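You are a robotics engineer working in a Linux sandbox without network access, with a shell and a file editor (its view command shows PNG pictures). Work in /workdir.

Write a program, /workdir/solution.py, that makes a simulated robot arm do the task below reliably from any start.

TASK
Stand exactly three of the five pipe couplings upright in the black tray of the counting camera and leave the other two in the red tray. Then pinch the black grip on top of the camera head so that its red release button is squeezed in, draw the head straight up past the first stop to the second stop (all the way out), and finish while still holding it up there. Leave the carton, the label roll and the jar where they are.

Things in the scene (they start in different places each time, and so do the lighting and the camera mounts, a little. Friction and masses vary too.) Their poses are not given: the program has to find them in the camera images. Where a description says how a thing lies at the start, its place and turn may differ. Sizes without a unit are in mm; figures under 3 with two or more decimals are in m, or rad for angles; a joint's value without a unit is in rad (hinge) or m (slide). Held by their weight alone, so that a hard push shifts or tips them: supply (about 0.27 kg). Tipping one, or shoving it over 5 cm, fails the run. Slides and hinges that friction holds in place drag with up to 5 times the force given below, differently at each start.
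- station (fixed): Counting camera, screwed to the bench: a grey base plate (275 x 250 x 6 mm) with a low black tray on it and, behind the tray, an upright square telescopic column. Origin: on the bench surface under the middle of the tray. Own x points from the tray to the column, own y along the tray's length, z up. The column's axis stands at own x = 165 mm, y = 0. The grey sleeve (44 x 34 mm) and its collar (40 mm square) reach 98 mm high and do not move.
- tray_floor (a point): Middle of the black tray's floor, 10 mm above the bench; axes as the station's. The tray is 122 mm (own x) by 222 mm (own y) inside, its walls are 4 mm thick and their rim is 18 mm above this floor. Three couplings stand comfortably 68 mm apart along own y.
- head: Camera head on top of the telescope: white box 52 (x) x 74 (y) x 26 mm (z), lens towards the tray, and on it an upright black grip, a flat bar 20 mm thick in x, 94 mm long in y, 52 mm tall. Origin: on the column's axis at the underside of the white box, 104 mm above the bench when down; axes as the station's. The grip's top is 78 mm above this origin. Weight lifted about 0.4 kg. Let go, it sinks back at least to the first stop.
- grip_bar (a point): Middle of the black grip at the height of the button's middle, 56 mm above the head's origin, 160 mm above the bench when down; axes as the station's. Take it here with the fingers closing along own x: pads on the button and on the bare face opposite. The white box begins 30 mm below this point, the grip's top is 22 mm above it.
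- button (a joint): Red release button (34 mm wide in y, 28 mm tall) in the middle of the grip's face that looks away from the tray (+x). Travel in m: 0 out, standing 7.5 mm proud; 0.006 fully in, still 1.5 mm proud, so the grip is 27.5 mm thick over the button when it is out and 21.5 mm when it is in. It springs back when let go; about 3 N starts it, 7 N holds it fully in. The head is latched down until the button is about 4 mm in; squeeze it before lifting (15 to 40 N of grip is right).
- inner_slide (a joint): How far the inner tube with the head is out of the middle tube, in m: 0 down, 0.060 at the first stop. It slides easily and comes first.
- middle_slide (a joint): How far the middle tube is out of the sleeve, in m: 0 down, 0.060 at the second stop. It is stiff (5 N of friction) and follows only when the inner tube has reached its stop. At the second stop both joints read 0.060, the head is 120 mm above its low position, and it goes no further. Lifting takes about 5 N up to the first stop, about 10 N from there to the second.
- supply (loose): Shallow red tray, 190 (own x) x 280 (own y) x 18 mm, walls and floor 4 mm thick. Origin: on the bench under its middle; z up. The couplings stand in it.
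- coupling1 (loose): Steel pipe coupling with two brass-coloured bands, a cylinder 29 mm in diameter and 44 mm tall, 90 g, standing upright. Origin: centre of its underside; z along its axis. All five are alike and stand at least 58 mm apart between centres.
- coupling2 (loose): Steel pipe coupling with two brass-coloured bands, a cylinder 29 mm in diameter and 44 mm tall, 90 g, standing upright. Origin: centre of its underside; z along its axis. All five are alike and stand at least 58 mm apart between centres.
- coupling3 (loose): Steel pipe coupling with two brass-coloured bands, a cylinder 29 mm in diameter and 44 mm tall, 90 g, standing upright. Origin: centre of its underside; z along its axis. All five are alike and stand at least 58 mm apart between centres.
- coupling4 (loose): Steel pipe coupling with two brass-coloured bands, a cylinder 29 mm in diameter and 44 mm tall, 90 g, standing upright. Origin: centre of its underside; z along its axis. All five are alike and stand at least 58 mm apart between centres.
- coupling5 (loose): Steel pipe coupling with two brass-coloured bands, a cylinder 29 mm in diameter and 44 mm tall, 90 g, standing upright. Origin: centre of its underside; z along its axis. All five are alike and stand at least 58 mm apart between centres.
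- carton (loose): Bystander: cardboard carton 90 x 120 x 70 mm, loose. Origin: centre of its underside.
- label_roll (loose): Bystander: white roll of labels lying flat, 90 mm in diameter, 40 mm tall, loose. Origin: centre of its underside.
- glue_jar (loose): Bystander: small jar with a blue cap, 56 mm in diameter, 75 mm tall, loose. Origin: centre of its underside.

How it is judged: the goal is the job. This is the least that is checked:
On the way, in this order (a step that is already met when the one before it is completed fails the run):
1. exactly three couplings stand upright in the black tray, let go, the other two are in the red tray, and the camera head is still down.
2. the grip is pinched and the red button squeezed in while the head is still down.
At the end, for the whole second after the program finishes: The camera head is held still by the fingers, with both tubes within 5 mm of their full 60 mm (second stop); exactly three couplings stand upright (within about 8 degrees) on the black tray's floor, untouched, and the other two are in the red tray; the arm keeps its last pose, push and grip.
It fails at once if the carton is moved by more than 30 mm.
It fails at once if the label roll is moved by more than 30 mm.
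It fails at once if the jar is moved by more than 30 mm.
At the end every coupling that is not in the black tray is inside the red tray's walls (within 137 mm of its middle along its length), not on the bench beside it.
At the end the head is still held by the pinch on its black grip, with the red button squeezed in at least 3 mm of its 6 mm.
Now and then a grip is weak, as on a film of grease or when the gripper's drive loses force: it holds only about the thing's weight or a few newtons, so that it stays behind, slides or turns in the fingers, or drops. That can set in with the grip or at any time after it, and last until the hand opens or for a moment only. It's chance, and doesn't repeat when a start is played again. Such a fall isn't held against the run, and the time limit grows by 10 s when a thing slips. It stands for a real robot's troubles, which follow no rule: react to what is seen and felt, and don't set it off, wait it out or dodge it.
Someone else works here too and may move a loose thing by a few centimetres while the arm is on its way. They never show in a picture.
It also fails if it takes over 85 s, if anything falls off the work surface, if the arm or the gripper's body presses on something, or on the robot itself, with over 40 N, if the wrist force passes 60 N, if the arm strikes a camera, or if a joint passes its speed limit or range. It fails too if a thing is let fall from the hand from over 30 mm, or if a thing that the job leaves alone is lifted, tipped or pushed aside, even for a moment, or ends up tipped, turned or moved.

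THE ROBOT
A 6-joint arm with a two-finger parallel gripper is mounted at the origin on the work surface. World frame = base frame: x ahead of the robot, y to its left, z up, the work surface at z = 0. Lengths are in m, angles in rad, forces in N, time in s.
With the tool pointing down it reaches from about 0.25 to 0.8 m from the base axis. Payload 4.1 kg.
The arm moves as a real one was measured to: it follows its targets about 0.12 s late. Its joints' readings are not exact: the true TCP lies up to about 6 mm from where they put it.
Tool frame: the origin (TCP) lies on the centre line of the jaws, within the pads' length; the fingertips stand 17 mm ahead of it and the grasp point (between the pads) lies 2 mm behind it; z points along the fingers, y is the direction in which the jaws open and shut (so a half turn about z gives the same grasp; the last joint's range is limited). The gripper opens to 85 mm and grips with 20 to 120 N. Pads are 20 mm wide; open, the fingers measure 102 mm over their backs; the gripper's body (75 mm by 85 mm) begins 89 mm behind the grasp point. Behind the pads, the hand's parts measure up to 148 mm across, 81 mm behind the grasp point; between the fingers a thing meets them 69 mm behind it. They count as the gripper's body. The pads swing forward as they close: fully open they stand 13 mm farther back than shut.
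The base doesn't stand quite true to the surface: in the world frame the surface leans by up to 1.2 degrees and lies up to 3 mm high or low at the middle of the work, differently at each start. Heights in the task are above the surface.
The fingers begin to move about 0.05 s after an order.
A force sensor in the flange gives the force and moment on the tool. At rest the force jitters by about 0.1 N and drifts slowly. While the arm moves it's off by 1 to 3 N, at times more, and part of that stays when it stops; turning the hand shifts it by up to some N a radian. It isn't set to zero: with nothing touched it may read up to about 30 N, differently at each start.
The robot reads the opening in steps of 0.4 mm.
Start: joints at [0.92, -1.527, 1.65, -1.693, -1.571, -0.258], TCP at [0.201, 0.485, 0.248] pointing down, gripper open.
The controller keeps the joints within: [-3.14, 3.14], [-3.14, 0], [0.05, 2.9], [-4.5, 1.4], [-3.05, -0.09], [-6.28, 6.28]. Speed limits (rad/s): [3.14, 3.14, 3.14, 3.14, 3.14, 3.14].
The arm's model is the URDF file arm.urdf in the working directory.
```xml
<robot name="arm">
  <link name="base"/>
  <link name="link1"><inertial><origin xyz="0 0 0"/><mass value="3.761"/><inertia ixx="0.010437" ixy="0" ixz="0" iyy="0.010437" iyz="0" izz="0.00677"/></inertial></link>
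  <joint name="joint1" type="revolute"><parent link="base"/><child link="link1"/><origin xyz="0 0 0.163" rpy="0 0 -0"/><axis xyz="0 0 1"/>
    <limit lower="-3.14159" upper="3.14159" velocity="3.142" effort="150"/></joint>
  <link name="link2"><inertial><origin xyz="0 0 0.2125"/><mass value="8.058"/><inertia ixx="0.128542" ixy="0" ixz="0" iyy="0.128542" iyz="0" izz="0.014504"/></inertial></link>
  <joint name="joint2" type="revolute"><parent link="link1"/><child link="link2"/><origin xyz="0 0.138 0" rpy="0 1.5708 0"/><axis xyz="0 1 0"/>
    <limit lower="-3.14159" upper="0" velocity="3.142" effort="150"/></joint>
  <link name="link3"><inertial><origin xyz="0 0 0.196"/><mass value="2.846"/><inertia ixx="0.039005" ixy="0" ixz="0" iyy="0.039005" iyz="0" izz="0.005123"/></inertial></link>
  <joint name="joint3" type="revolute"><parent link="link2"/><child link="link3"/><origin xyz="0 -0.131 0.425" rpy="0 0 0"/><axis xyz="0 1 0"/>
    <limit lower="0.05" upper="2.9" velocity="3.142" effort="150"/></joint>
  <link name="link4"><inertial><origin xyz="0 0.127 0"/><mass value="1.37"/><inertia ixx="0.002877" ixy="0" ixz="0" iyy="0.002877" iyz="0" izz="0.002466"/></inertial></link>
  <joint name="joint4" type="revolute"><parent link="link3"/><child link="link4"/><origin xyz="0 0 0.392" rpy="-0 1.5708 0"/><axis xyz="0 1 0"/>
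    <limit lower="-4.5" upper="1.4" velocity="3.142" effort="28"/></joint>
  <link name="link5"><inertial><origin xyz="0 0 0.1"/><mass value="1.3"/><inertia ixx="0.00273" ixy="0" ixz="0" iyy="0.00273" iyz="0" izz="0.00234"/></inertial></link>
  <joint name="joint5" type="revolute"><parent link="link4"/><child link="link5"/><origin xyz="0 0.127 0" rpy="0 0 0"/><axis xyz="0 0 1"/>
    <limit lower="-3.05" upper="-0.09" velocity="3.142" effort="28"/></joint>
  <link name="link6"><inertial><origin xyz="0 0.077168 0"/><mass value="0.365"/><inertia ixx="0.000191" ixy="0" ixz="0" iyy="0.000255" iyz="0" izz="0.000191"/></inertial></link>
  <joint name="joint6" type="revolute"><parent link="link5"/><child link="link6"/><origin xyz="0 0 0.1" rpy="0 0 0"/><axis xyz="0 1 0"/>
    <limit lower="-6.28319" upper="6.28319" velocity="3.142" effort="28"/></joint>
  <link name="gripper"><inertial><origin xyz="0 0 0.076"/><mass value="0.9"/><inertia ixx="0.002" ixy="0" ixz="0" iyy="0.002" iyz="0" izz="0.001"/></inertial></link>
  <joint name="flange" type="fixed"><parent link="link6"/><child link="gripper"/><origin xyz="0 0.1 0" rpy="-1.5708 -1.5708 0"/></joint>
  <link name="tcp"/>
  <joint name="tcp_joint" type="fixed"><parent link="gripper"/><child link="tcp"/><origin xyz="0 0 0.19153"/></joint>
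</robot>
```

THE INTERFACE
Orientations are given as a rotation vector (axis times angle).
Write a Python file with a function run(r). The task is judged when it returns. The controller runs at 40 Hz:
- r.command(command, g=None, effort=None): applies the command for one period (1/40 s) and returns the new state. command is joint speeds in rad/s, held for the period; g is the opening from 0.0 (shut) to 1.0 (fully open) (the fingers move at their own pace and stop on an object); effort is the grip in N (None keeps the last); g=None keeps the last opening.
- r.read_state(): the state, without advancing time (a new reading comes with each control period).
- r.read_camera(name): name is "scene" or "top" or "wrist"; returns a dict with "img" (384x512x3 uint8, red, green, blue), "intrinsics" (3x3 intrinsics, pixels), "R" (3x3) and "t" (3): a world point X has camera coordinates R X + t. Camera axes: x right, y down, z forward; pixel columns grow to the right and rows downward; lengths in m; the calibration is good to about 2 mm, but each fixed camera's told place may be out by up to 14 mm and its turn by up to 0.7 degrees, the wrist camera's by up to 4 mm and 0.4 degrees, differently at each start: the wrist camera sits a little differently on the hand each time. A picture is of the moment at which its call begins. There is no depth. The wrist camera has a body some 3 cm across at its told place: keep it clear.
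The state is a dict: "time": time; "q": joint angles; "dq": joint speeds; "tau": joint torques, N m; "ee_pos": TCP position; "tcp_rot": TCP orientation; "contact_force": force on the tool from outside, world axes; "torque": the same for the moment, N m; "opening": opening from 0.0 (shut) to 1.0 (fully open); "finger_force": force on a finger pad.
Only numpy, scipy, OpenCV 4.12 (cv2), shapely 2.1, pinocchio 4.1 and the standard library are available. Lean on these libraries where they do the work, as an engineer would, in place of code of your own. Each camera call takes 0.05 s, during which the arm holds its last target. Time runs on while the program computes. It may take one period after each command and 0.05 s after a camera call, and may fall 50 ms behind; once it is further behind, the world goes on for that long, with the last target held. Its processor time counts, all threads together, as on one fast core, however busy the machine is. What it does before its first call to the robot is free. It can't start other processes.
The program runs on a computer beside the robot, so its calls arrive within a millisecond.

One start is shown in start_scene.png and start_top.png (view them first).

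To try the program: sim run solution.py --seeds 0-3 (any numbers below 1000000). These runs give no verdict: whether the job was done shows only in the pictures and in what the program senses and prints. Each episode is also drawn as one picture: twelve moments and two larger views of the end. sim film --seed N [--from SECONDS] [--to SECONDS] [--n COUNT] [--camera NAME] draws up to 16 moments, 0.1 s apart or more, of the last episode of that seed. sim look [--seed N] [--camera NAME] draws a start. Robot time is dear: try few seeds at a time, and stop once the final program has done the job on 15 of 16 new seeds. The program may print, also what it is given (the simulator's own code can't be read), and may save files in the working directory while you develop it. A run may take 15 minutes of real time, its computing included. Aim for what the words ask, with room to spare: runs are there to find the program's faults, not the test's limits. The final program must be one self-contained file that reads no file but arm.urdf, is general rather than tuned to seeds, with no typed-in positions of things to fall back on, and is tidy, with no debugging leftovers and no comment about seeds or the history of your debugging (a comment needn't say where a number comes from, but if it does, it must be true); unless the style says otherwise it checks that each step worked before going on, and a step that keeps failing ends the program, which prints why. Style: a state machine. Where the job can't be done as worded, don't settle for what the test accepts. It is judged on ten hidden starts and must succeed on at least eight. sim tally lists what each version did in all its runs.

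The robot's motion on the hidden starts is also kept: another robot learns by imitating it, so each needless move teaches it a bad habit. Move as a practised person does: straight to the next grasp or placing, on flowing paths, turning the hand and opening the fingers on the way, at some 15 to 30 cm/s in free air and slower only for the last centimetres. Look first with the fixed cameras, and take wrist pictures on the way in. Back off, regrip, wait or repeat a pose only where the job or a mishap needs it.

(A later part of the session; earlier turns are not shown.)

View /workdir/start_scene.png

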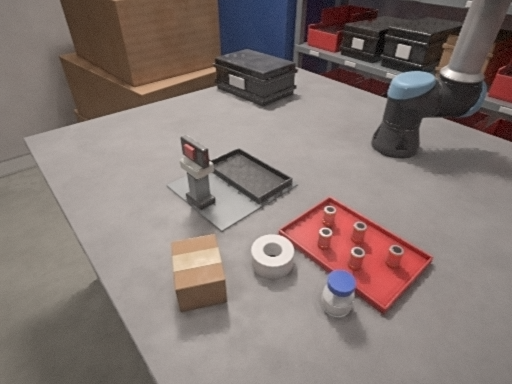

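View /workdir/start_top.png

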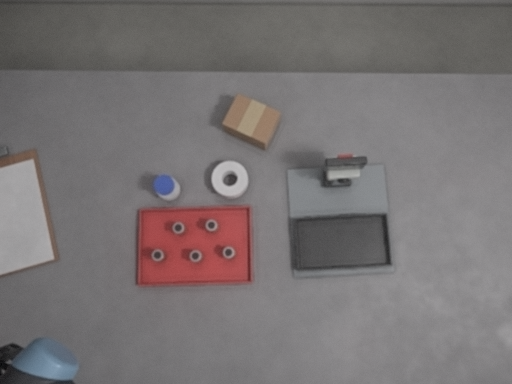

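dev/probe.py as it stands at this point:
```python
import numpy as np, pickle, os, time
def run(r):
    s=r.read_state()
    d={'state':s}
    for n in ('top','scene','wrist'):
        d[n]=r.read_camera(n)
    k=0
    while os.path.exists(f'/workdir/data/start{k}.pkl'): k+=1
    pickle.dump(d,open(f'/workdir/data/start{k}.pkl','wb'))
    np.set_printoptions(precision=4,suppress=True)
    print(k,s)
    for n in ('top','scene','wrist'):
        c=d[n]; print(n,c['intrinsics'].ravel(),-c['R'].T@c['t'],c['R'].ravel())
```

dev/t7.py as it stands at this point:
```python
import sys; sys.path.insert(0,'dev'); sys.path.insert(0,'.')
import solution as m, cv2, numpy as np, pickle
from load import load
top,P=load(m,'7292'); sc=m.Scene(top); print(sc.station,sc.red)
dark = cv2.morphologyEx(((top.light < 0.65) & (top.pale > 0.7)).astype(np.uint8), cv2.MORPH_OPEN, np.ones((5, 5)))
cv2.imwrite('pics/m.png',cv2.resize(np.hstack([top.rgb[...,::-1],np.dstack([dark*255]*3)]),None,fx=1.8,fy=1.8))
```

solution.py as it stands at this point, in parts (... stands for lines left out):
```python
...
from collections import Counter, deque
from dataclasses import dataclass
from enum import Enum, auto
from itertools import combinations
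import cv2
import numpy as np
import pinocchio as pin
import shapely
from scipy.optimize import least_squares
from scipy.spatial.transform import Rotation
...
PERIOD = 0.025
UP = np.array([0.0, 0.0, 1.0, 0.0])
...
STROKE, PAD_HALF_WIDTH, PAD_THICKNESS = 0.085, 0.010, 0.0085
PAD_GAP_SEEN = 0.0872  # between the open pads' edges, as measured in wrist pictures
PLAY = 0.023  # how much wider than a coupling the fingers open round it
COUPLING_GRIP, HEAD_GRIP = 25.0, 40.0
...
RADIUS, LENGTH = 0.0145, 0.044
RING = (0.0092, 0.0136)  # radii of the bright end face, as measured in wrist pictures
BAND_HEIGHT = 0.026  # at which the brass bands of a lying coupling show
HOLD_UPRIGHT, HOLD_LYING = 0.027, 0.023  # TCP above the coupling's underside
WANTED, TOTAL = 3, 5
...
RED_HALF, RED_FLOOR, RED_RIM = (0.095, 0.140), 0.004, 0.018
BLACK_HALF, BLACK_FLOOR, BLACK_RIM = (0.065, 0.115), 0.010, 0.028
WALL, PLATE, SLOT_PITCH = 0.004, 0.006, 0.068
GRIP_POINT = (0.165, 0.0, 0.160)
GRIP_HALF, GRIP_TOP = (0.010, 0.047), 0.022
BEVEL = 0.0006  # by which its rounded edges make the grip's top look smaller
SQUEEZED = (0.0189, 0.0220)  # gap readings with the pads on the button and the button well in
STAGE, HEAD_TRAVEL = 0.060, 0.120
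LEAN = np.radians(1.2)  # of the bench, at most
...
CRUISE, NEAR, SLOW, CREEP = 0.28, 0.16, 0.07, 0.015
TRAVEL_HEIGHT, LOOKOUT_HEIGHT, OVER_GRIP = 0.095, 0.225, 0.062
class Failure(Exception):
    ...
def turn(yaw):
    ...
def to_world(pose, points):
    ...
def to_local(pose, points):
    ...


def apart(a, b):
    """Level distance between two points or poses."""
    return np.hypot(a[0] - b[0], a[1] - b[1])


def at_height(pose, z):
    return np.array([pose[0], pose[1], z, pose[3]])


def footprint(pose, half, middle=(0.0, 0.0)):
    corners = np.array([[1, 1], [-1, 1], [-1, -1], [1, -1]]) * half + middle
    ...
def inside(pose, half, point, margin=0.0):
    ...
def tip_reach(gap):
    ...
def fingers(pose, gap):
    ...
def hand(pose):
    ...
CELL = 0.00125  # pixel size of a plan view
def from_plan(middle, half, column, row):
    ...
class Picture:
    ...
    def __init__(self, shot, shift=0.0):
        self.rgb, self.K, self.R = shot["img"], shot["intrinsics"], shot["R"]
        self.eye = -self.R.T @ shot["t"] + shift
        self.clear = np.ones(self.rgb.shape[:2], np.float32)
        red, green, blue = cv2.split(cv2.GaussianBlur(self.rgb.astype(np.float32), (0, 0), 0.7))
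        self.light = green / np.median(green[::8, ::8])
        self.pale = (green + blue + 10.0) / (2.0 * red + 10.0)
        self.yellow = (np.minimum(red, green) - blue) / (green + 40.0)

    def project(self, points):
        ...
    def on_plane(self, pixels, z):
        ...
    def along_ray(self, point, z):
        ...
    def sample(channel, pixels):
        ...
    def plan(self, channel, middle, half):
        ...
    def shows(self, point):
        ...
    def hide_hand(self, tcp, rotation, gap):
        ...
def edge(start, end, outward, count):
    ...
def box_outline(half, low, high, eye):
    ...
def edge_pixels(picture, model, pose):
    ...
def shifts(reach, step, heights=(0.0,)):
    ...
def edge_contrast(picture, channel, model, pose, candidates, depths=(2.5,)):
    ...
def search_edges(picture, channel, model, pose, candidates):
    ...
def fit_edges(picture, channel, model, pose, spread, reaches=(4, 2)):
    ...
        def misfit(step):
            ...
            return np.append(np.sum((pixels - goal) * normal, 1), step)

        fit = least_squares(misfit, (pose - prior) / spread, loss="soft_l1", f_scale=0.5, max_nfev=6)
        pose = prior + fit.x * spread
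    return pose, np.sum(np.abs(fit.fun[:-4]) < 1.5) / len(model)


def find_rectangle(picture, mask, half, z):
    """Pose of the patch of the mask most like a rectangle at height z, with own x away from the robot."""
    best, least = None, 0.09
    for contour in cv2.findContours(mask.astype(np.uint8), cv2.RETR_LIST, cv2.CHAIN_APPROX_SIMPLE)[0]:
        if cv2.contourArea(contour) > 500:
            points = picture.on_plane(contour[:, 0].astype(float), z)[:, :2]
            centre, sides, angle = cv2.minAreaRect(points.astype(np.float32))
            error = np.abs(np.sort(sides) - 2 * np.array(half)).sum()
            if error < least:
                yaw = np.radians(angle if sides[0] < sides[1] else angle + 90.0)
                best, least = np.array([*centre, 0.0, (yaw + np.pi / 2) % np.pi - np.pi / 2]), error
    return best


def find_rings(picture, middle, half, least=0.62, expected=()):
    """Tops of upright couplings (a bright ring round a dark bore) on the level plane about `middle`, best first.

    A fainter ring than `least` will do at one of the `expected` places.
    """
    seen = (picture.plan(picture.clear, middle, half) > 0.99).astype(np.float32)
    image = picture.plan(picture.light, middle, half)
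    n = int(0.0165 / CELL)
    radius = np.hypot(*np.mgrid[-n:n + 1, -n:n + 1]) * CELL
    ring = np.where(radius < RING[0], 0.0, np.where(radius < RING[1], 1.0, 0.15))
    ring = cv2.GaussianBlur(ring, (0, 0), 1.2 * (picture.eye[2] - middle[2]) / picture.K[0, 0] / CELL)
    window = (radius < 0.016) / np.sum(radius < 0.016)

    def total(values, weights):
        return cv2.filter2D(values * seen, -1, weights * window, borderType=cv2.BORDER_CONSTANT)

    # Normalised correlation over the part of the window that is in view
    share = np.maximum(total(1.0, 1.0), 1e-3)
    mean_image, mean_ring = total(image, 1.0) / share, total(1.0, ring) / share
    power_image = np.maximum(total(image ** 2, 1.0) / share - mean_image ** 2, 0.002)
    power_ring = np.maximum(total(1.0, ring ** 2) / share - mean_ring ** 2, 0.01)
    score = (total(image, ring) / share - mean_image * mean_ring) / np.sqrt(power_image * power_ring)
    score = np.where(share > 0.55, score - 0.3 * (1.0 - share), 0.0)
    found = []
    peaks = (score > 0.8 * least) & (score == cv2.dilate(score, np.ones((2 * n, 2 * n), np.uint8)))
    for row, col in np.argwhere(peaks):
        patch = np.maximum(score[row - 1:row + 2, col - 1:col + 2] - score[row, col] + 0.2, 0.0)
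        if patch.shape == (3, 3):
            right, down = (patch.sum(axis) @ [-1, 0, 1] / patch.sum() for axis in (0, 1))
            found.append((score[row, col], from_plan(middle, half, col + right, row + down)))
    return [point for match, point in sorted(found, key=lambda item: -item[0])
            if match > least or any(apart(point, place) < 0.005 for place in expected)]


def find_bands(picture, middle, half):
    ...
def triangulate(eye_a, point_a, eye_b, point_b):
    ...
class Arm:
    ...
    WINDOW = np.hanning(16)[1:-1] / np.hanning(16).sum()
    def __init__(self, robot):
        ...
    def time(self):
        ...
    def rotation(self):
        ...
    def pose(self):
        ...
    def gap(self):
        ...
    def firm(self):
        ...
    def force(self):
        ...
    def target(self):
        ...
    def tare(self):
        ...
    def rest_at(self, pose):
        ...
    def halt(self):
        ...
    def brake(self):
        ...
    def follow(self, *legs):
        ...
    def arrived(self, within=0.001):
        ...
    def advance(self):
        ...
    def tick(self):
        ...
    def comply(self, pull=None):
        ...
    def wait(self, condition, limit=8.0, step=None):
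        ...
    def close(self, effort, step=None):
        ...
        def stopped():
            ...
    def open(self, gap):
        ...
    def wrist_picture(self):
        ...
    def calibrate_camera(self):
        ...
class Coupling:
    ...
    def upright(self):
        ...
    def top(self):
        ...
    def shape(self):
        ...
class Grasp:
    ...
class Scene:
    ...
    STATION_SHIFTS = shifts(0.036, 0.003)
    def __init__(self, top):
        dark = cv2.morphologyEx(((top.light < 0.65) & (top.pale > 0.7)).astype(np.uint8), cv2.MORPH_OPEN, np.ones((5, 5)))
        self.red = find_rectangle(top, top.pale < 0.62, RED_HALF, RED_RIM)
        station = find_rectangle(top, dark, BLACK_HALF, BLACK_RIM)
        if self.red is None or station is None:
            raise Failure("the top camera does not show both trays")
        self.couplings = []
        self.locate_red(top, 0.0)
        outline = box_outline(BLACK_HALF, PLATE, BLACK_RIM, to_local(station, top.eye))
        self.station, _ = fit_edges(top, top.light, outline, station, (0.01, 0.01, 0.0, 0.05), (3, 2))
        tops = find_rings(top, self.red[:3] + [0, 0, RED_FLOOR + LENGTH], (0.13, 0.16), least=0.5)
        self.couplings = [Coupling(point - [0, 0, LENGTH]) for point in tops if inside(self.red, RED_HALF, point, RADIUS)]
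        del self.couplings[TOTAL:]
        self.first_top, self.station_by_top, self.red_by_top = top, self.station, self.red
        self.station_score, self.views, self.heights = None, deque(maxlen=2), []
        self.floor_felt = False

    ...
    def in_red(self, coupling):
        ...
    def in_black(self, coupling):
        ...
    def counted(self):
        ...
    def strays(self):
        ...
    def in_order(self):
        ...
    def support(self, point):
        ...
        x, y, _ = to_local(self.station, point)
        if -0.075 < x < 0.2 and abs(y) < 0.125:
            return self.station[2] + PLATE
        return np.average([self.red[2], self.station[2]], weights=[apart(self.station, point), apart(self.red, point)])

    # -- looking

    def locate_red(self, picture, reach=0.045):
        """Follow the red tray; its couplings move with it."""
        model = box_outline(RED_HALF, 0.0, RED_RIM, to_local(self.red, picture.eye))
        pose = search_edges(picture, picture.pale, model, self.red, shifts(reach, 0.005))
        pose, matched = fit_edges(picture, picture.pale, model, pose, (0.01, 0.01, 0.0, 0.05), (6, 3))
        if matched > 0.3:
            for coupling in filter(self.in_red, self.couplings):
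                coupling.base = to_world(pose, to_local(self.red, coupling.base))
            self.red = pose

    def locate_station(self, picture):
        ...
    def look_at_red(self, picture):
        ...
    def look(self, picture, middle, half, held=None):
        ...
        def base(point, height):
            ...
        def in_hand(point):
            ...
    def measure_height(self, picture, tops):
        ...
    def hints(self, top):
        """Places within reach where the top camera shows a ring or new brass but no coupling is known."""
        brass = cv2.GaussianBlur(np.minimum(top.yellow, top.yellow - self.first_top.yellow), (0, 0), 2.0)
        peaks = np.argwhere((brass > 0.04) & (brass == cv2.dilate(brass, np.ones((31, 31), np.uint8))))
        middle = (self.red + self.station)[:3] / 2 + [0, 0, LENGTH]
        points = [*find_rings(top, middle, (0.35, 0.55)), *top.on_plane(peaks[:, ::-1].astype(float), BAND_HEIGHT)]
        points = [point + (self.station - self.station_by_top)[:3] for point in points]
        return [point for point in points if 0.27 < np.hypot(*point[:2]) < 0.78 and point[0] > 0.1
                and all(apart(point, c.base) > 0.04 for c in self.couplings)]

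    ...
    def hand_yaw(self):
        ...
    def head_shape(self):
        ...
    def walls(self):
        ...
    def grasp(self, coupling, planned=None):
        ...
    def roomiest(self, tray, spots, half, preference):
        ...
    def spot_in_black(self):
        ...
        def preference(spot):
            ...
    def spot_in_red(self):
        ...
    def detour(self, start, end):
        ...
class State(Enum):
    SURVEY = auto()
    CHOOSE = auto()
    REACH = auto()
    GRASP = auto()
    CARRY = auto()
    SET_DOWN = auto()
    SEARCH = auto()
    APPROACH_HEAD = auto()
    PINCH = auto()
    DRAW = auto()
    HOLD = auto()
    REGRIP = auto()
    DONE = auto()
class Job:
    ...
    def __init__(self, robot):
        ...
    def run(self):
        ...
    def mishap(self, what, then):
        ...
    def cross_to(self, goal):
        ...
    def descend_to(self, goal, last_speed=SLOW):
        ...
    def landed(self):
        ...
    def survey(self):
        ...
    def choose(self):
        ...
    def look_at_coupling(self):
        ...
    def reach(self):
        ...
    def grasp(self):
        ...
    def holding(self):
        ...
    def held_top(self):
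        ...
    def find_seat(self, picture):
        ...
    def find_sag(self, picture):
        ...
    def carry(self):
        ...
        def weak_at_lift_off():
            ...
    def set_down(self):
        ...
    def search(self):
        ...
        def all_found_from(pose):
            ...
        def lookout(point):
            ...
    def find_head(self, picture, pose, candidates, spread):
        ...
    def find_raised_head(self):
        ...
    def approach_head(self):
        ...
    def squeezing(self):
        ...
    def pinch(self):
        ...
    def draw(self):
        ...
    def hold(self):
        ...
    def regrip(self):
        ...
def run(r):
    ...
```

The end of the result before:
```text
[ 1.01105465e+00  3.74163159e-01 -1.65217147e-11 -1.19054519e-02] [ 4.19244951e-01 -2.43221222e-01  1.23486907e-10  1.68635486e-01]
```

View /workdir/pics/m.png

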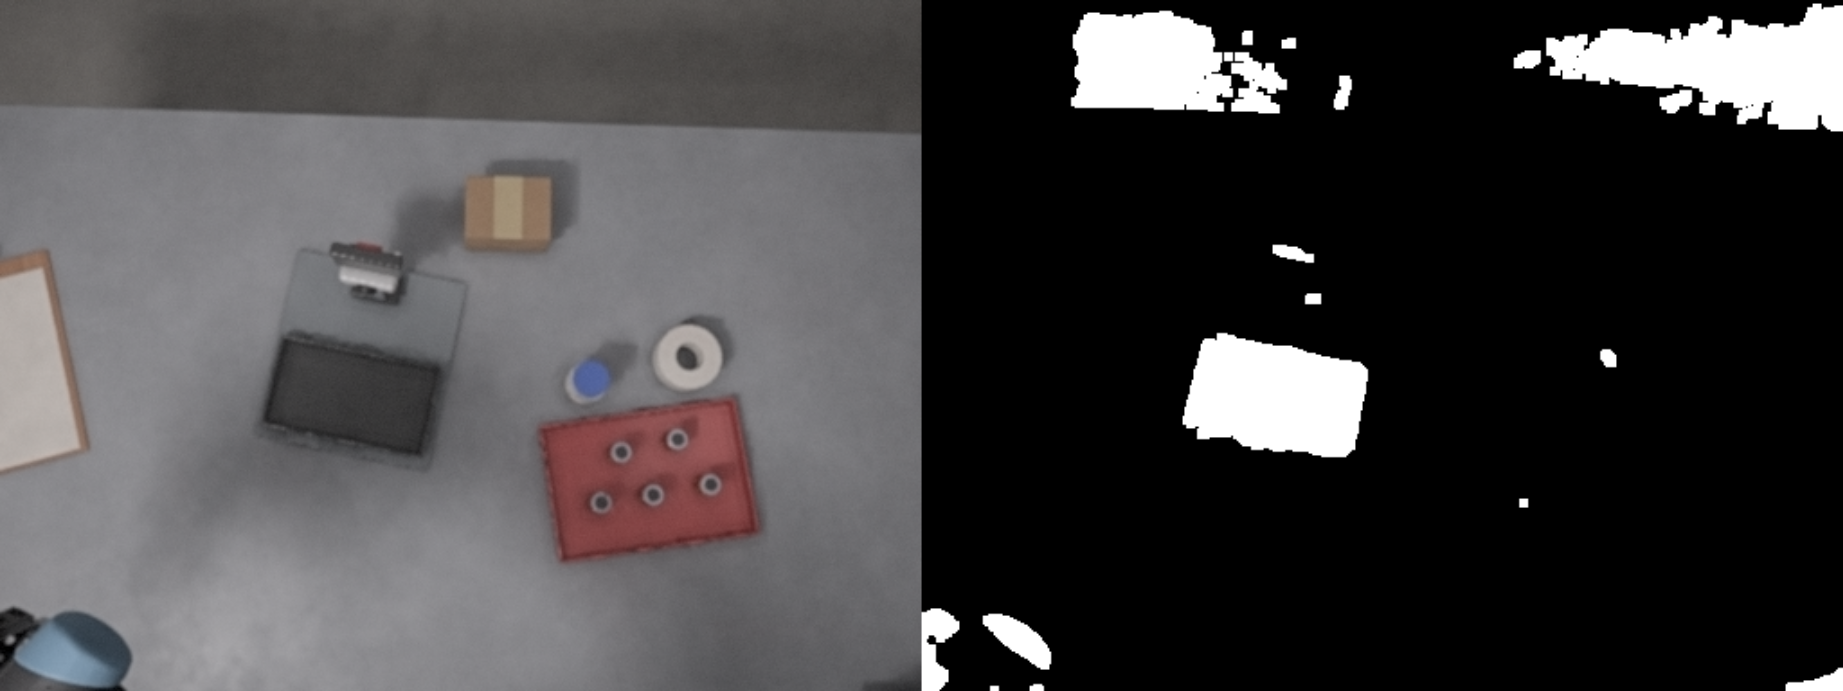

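```bash
cd /workdir; python3 - <<'E'
s=open('solution.py').read()
def rep(a,b):
    global s
    assert s.count(a)==1,a
    s=s.replace(a,b)
def between(a,b,new):
    global s
    i=s.index(a); j=s.index(b,i); s=s[:i]+new+s[j:]
rep("""        self.light = green / np.median(green[::8, ::8])
""","""        usual = np.median(green[::8, ::8])
        self.green, self.light = green / usual, np.maximum(red, green) / usual
""")
rep("image = picture.plan(picture.light, middle, half)","image = picture.plan(picture.green, middle, half)")
between("def find_rectangle","def find_rings",'''def find_rectangles(picture, mask, half, z):
    """Poses of the mask's patches, within reach, that look like a rectangle at height z; own x leads away from the robot."""
    mask = cv2.morphologyEx(mask.astype(np.uint8), cv2.MORPH_OPEN, np.ones((3, 3)))
    for contour in cv2.findContours(mask, cv2.RETR_LIST, cv2.CHAIN_APPROX_SIMPLE)[0]:
        if cv2.contourArea(contour) > 500:
            points = picture.on_plane(contour[:, 0].astype(float), z)[:, :2]
            centre, sides, angle = cv2.minAreaRect(points.astype(np.float32))
            if np.abs(np.sort(sides) - 2 * np.array(half)).sum() < 0.06 and within_reach(centre):
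                yaw = np.radians(angle if sides[0] < sides[1] else angle + 90.0)
                yield np.array([*centre, 0.0, (yaw + np.pi / 2) % np.pi - np.pi / 2])


def find_tray(picture, channel, half, low, high, plausible=lambda pose: True):
    """Pose of the tray-sized patch, darker than its surroundings in this channel, that has the clearest outline."""
    found = []
    for threshold in np.arange(0.35, 0.9, 0.1):
        for pose in find_rectangles(picture, channel < threshold, half, high):
            model = box_outline(half, low, high, to_local(pose, picture.eye))
            pose = search_edges(picture, channel, model, pose, shifts(0.009, 0.003))
            pose, _ = fit_edges(picture, channel, model, pose, (0.01, 0.01, 0.0, 0.05), (3, 2))
            if plausible(pose):
                found.append((edge_contrast(picture, channel, model, pose, np.zeros((1, 3)))[0], pose))
    return max(found, key=lambda item: item[0])[1] if found else None


''')
rep('''def at_height(''','''def within_reach(point):
    return 0.26 < np.hypot(point[0], point[1]) < 0.79


def at_height(''')
rep("if 0.27 < np.hypot(*point[:2]) < 0.78 and point[0] > 0.1\n","if within_reach(point) and point[0] > 0.1\n")
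between("        dark = cv2.morph","        self.first_top,",'''        def has_button(station):
            around = to_world(station, shifts(0.018, 0.003, [0.014]) + GRIP_POINT + [0.014, 0.0, 0.0])
            return top.sample(top.pale, top.project(around)).min() < 0.85 * np.median(top.pale)

        self.red = find_tray(top, top.pale, RED_HALF, 0.0, RED_RIM)
        self.station = find_tray(top, top.light, BLACK_HALF, PLATE, BLACK_RIM, has_button)
        if self.red is None or self.station is None:
            raise Failure("the top camera does not show both the red tray and the station")
        tops = find_rings(top, self.red[:3] + [0, 0, RED_FLOOR + LENGTH], (0.13, 0.16), least=0.5)
        self.couplings = [Coupling(point - [0, 0, LENGTH]) for point in tops if inside(self.red, RED_HALF, point, RADIUS)]
        del self.couplings[TOTAL:]
''')
rep("def locate_red(self, picture, reach=0.045):","def locate_red(self, picture):")
rep("shifts(reach, 0.005)","shifts(0.045, 0.005)")
open('solution.py','w').write(s)
E
cat > dev/probe.py <<'E'
import numpy as np, pickle
def run(r):
    d={'state':r.read_state()}
    for n in ('top','wrist'): d[n]=r.read_camera(n)
    pickle.dump(d,open('/workdir/data/start_%d.pkl'%int(abs(d['top']['t'][0])*1e8),'wb'))
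E
sim run dev/probe.py --seeds 100-139 | tail -1
cat > dev/t8.py <<'E'
import sys,glob,time; sys.path.insert(0,'dev'); sys.path.insert(0,'.')
import solution as m, cv2, numpy as np, pickle
np.set_printoptions(precision=1,suppress=True,linewidth=200)
ims=[]
for f in sorted(glob.glob('data/start*.pkl')):
    d=pickle.load(open(f,'rb'))
    class R:
        def read_state(s): return d['state']
        def read_camera(s,n): return d[n]
    a=m.Arm(R()); t0=time.process_time(); a.calibrate_camera(); top=m.Picture(d['top'])
    im=top.rgb[...,::-1].copy()
    try:
        sc=m.Scene(top); T=time.process_time()-t0
        ar=m.to_world(sc.station, m.shifts(0.018, 0.003, [0.014]) + m.GRIP_POINT + [0.014, 0.0, 0.0])
        print(len(sc.couplings),a.mount*1e3,'st',sc.station*1e3,'red in st',m.to_local(sc.station,sc.red[:3])*1e3,'%.2f btn %.2f'%(T,top.sample(top.pale,top.project(ar)).min()/np.median(top.pale)))
        for pose,h,z in((sc.red,m.RED_HALF,.018),(sc.station,m.BLACK_HALF,.028),(np.r_[m.to_world(sc.station,m.GRIP_POINT),sc.station[3]],m.GRIP_HALF,.022)):
            c=m.to_world(pose,np.c_[np.array([[1,1],[-1,1],[-1,-1],[1,-1]])*h,[z]*4]); cv2.polylines(im,[(top.project(c)*16).astype(np.int32)],True,(0,255,0),1,cv2.LINE_AA,4)
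        for c in sc.couplings: cv2.circle(im,tuple(top.project(c.top).round().astype(int)),2,(255,255,0),-1)
    except m.Failure as e: print(f,e)
    ims.append(im[120:340,100:440])
while len(ims)%6: ims.append(0*ims[0])
cv2.imwrite('pics/m.png',np.vstack([np.hstack(ims[i:i+6]) for i in range(0,len(ims),6)]))
E
python3 dev/t8.py; python3 dev/t7.py
```

View /workdir/pics/m.png

```text
40 run
5 [1.2 0.9 1.3] st [ 416.1 -204.2    0.    34. ] red in st [ 60.1 343.8   0. ] 0.10 btn 0.65
5 [ 4.4  0.2 -1. ] st [ 522.5  194.8    0.  -204.2] red in st [  74.1 -331.6   -0. ] 0.09 btn 0.71
5 [ 3.3 -0.4  1.1] st [ 430.8  162.7    0.  -262.6] red in st [ 183.5 -335.5   -0. ] 0.07 btn 0.63
5 [3.2 3.6 0.2] st [ 412.  -146.4    0.   234.4] red in st [173.4 362.   -0. ] 0.08 btn 0.67
5 [-1.6 -0.2 -2.2] st [ 424.8 -149.     0.  -113.5] red in st [ 74.  306.9  -0. ] 0.09 btn 0.64
5 [ 0.2  0.6 -3.3] st [ 453.9  178.6   -0.  -194.3] red in st [  62.5 -339.6   -0. ] 0.09 btn 0.67
5 [ 1.3 -0.5  2.8] st [500.5 237.2  -0.  -57.9] red in st [  11.3 -490.6    0. ] 0.07 btn 0.71
5 [1.5 2.  0.9] st [ 400.  -194.9    0.  -126.8] red in st [ 62.2 390.2  -0. ] 0.09 btn 0.65
5 [ 2.6  2.3 -2.3] st [389.9 177.7   0.  195.3] red in st [   3.9 -349.7   -0. ] 0.07 btn 0.68
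5 [3.2 1.9 1.3] st [ 444.2  227.6    0.  -158.7] red in st [ 173.8 -392.3   -0. ] 0.06 btn 0.77
5 [ 4.3  1.5 -2.5] st [434.  209.2   0.  -79.6] red in st [  26.3 -481.4   -0. ] 0.08 btn 0.71
5 [-1.1  3.9 -2.4] st [ 499.2 -221.2    0.   139.3] red in st [ -9.2 379.5  -0. ] 0.07 btn 0.69
5 [1.6 1.5 1.2] st [ 396.  -184.4   -0.  -143.9] red in st [ 30.4 328.2   0. ] 0.09 btn 0.61
5 [ 2.3  2.2 -0.9] st [384.8 232.4  -0.  241.5] red in st [ -49.5 -505.1    0. ] 0.09 btn 0.70
5 [ 2.7  0.9 -2.4] st [ 432.1 -240.8    0.    97.2] red in st [ 90.4 383.7  -0. ] 0.08 btn 0.68
5 [ 2.3  2.2 -4. ] st [455.4 189.8   0.  248.7] red in st [ -46.2 -383.8    0. ] 0.08 btn 0.68
5 [ 0.4 -1.3  0.8] st [ 435.7  204.8   -0.  -192.2] red in st [  65.  -373.4    0. ] 0.08 btn 0.73
5 [-0.5  2.3 -1.8] st [ 459.5  203.9   -0.  -169.2] red in st [  58.1 -409.6   -0. ] 0.09 btn 0.66
5 [-1.4 -1.4  1.6] st [439.5 202.2  -0.   83.9] red in st [ -20.  -419.6    0. ] 0.07 btn 0.75
5 [ 0.2  3.  -1.7] st [509.5 181.2   0.   79. ] red in st [ -87.2 -320.9   -0. ] 0.08 btn 0.68
5 [3.1 0.5 0.8] st [ 451.8 -139.4    0.    41. ] red in st [ 57.6 333.2  -0. ] 0.08 btn 0.68
5 [-0.6  1.5 -3.9] st [463.5 264.9   0.  -95. ] red in st [  78.5 -424.4    0. ] 0.08 btn 0.74
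5 [ 0.3 -2.6  0.4] st [430.4 272.6   0.   -0.7] red in st [  47.4 -459.4   -0. ] 0.07 btn 0.73
5 [ 0.1  4.2 -2.3] st [417.4 146.3   0.  -65.3] red in st [ 127.8 -310.3   -0. ] 0.07 btn 0.65
5 [-2.7  0.2 -0.1] st [406.1 208.3  -0.   42.8] red in st [  51.4 -428.9   -0. ] 0.09 btn 0.71
5 [-0.6  1.3 -4.2] st [ 474.4 -157.     0.   159.5] red in st [ 80.8 361.2  -0. ] 0.08 btn 0.74
5 [ 0.  -2.8  0.2] st [ 490.1 -195.8    0.   -70.9] red in st [-14.6 411.1  -0. ] 0.08 btn 0.67
5 [3.3 1.  1.5] st [ 457.3 -119.2    0.    -2.9] red in st [ 22.9 349.6  -0. ] 0.07 btn 0.69
5 [ 2.4  0.6 -2.4] st [ 496.5  130.5    0.  -154.3] red in st [  -3.4 -390.    -0. ] 0.07 btn 0.75
5 [1.6 0.6 0.6] st [ 457.  -179.5   -0.   -28.1] red in st [  7.  336.2  -0. ] 0.07 btn 0.70
5 [ 2.7 -1.1 -0.4] st [ 443.3 -222.8   -0.   194.7] red in st [105.1 467.4  -0. ] 0.06 btn 0.72
5 [ 1.3 -0.5 -0.3] st [ 413.6  213.     0.  -152. ] red in st [  93.1 -373.3   -0. ] 0.06 btn 0.72
5 [ 3.5  0.7 -2. ] st [ 485.2 -222.2   -0.   117. ] red in st [112.9 356.3   0. ] 0.06 btn 0.65
5 [-1.1  1.1  0.7] st [475.4 170.    0.   35.7] red in st [  -2.1 -380.6    0. ] 0.07 btn 0.72
5 [ 1.4 -0.5  0.7] st [ 447.9 -176.8    0.   185.8] red in st [ 58.1 322.3   0. ] 0.08 btn 0.69
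5 [-2.3  3.  -1. ] st [424.6 186.2   0.  214.6] red in st [ -43.3 -393.5   -0. ] 0.06 btn 0.69
5 [-2.3 -0.5 -0.9] st [458.  143.   -0.   58.5] red in st [ -18.5 -327.4   -0. ] 0.07 btn 0.74
5 [ 4.1  1.3 -0.3] st [ 487.4  181.1   -0.  -243.6] red in st [  98.5 -368.7    0. ] 0.07 btn 0.77
5 [ 2.7  2.8 -1.7] st [ 454.5 -217.9    0.   200.6] red in st [ 62.1 450.4  -0. ] 0.09 btn 0.69
5 [ 5.1 -0.1  0.9] st [ 536.7  166.5    0.  -179.1] red in st [ -34.1 -381.8   -0. ] 0.07 btn 0.62
5 [ 3.3 -2.7 -1.3] st [ 445.9 -176.1    0.   -43.6] red in st [-13.8 367.9   0. ] 0.07 btn 0.68
5 [3.6 1.9 0.1] st [ 510.3  225.2    0.  -179.4] red in st [  29.7 -338.2   -0. ] 0.08 btn 0.66
5 [ 0.8  2.2 -1.7] st [ 407.7 -183.    -0.  -136.1] red in st [  5.8 349.5   0. ] 0.08 btn 0.65
5 [-0.6  0.8 -3.8] st [437.5 216.9   0.  -94. ] red in st [  26.9 -412.4   -0. ] 0.08 btn 0.70
5 [-0.4  6.   0.1] st [417.  219.9   0.  221.5] red in st [ -24.6 -398.2   -0. ] 0.07 btn 0.78
5 [-2.  -1.3 -0.5] st [ 427.  -165.7    0.   -34.2] red in st [ 54.2 385.   -0. ] 0.09 btn 0.66
5 [ 2.5  0.1 -0.3] st [492.5 157.6   0.   66. ] red in st [  -2.6 -344.3   -0. ] 0.09 btn 0.67
5 [ 1.  -0.2 -2.2] st [436.2 161.7  -0.  118.7] red in st [  26.9 -398.2    0. ] 0.09 btn 0.68
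[ 5.27002069e-01  1.75727565e-01 -1.10459553e-10 -1.93730744e-01] [ 4.19151364e-01 -2.43424243e-01  1.51343173e-10  1.70395443e-01]
```

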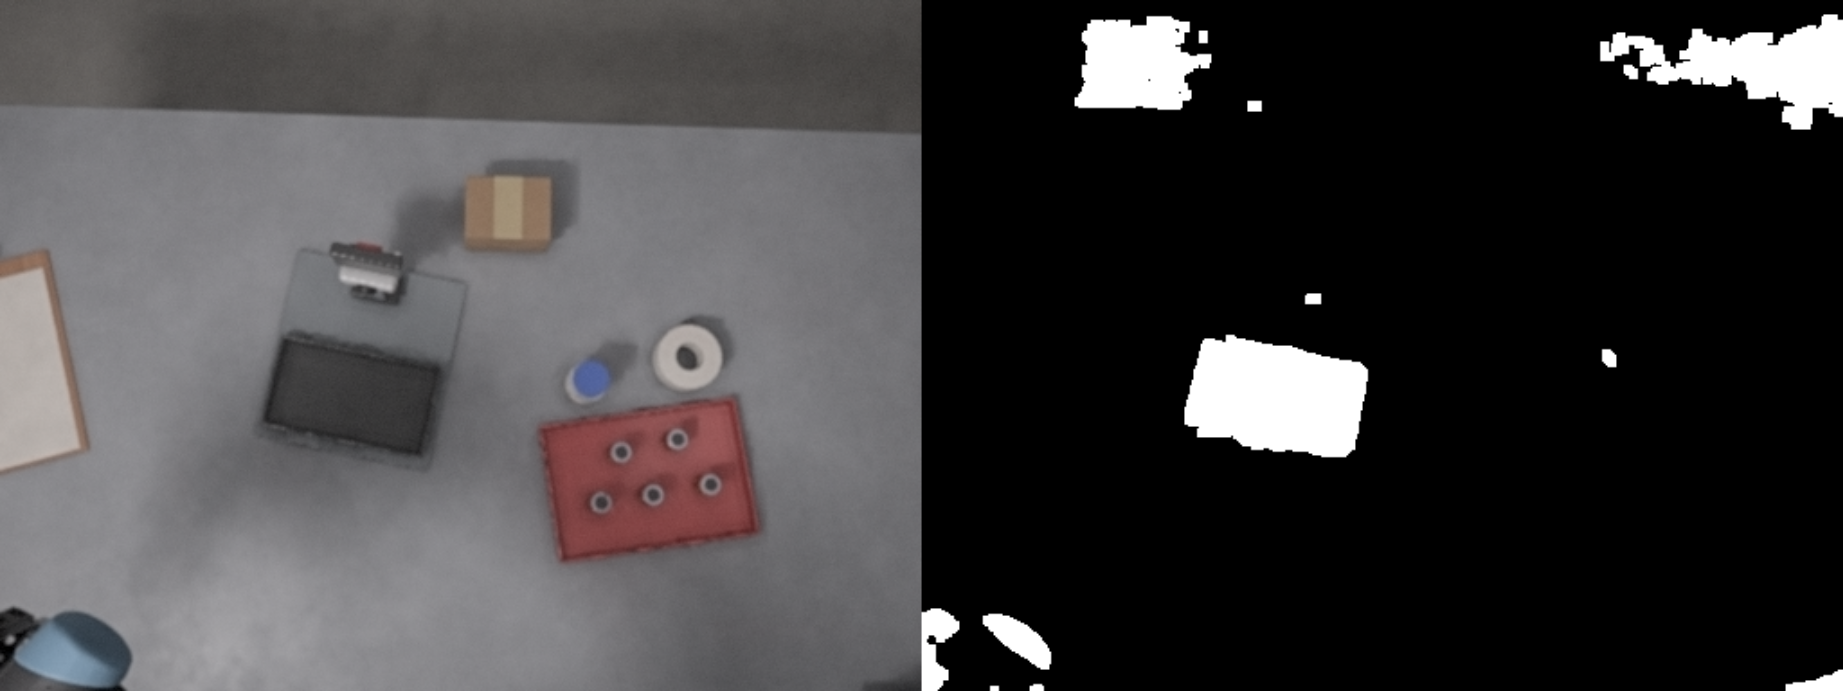

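```bash
cd /workdir; python3 dev/t8.py >/dev/null
```

View /workdir/pics/m.png

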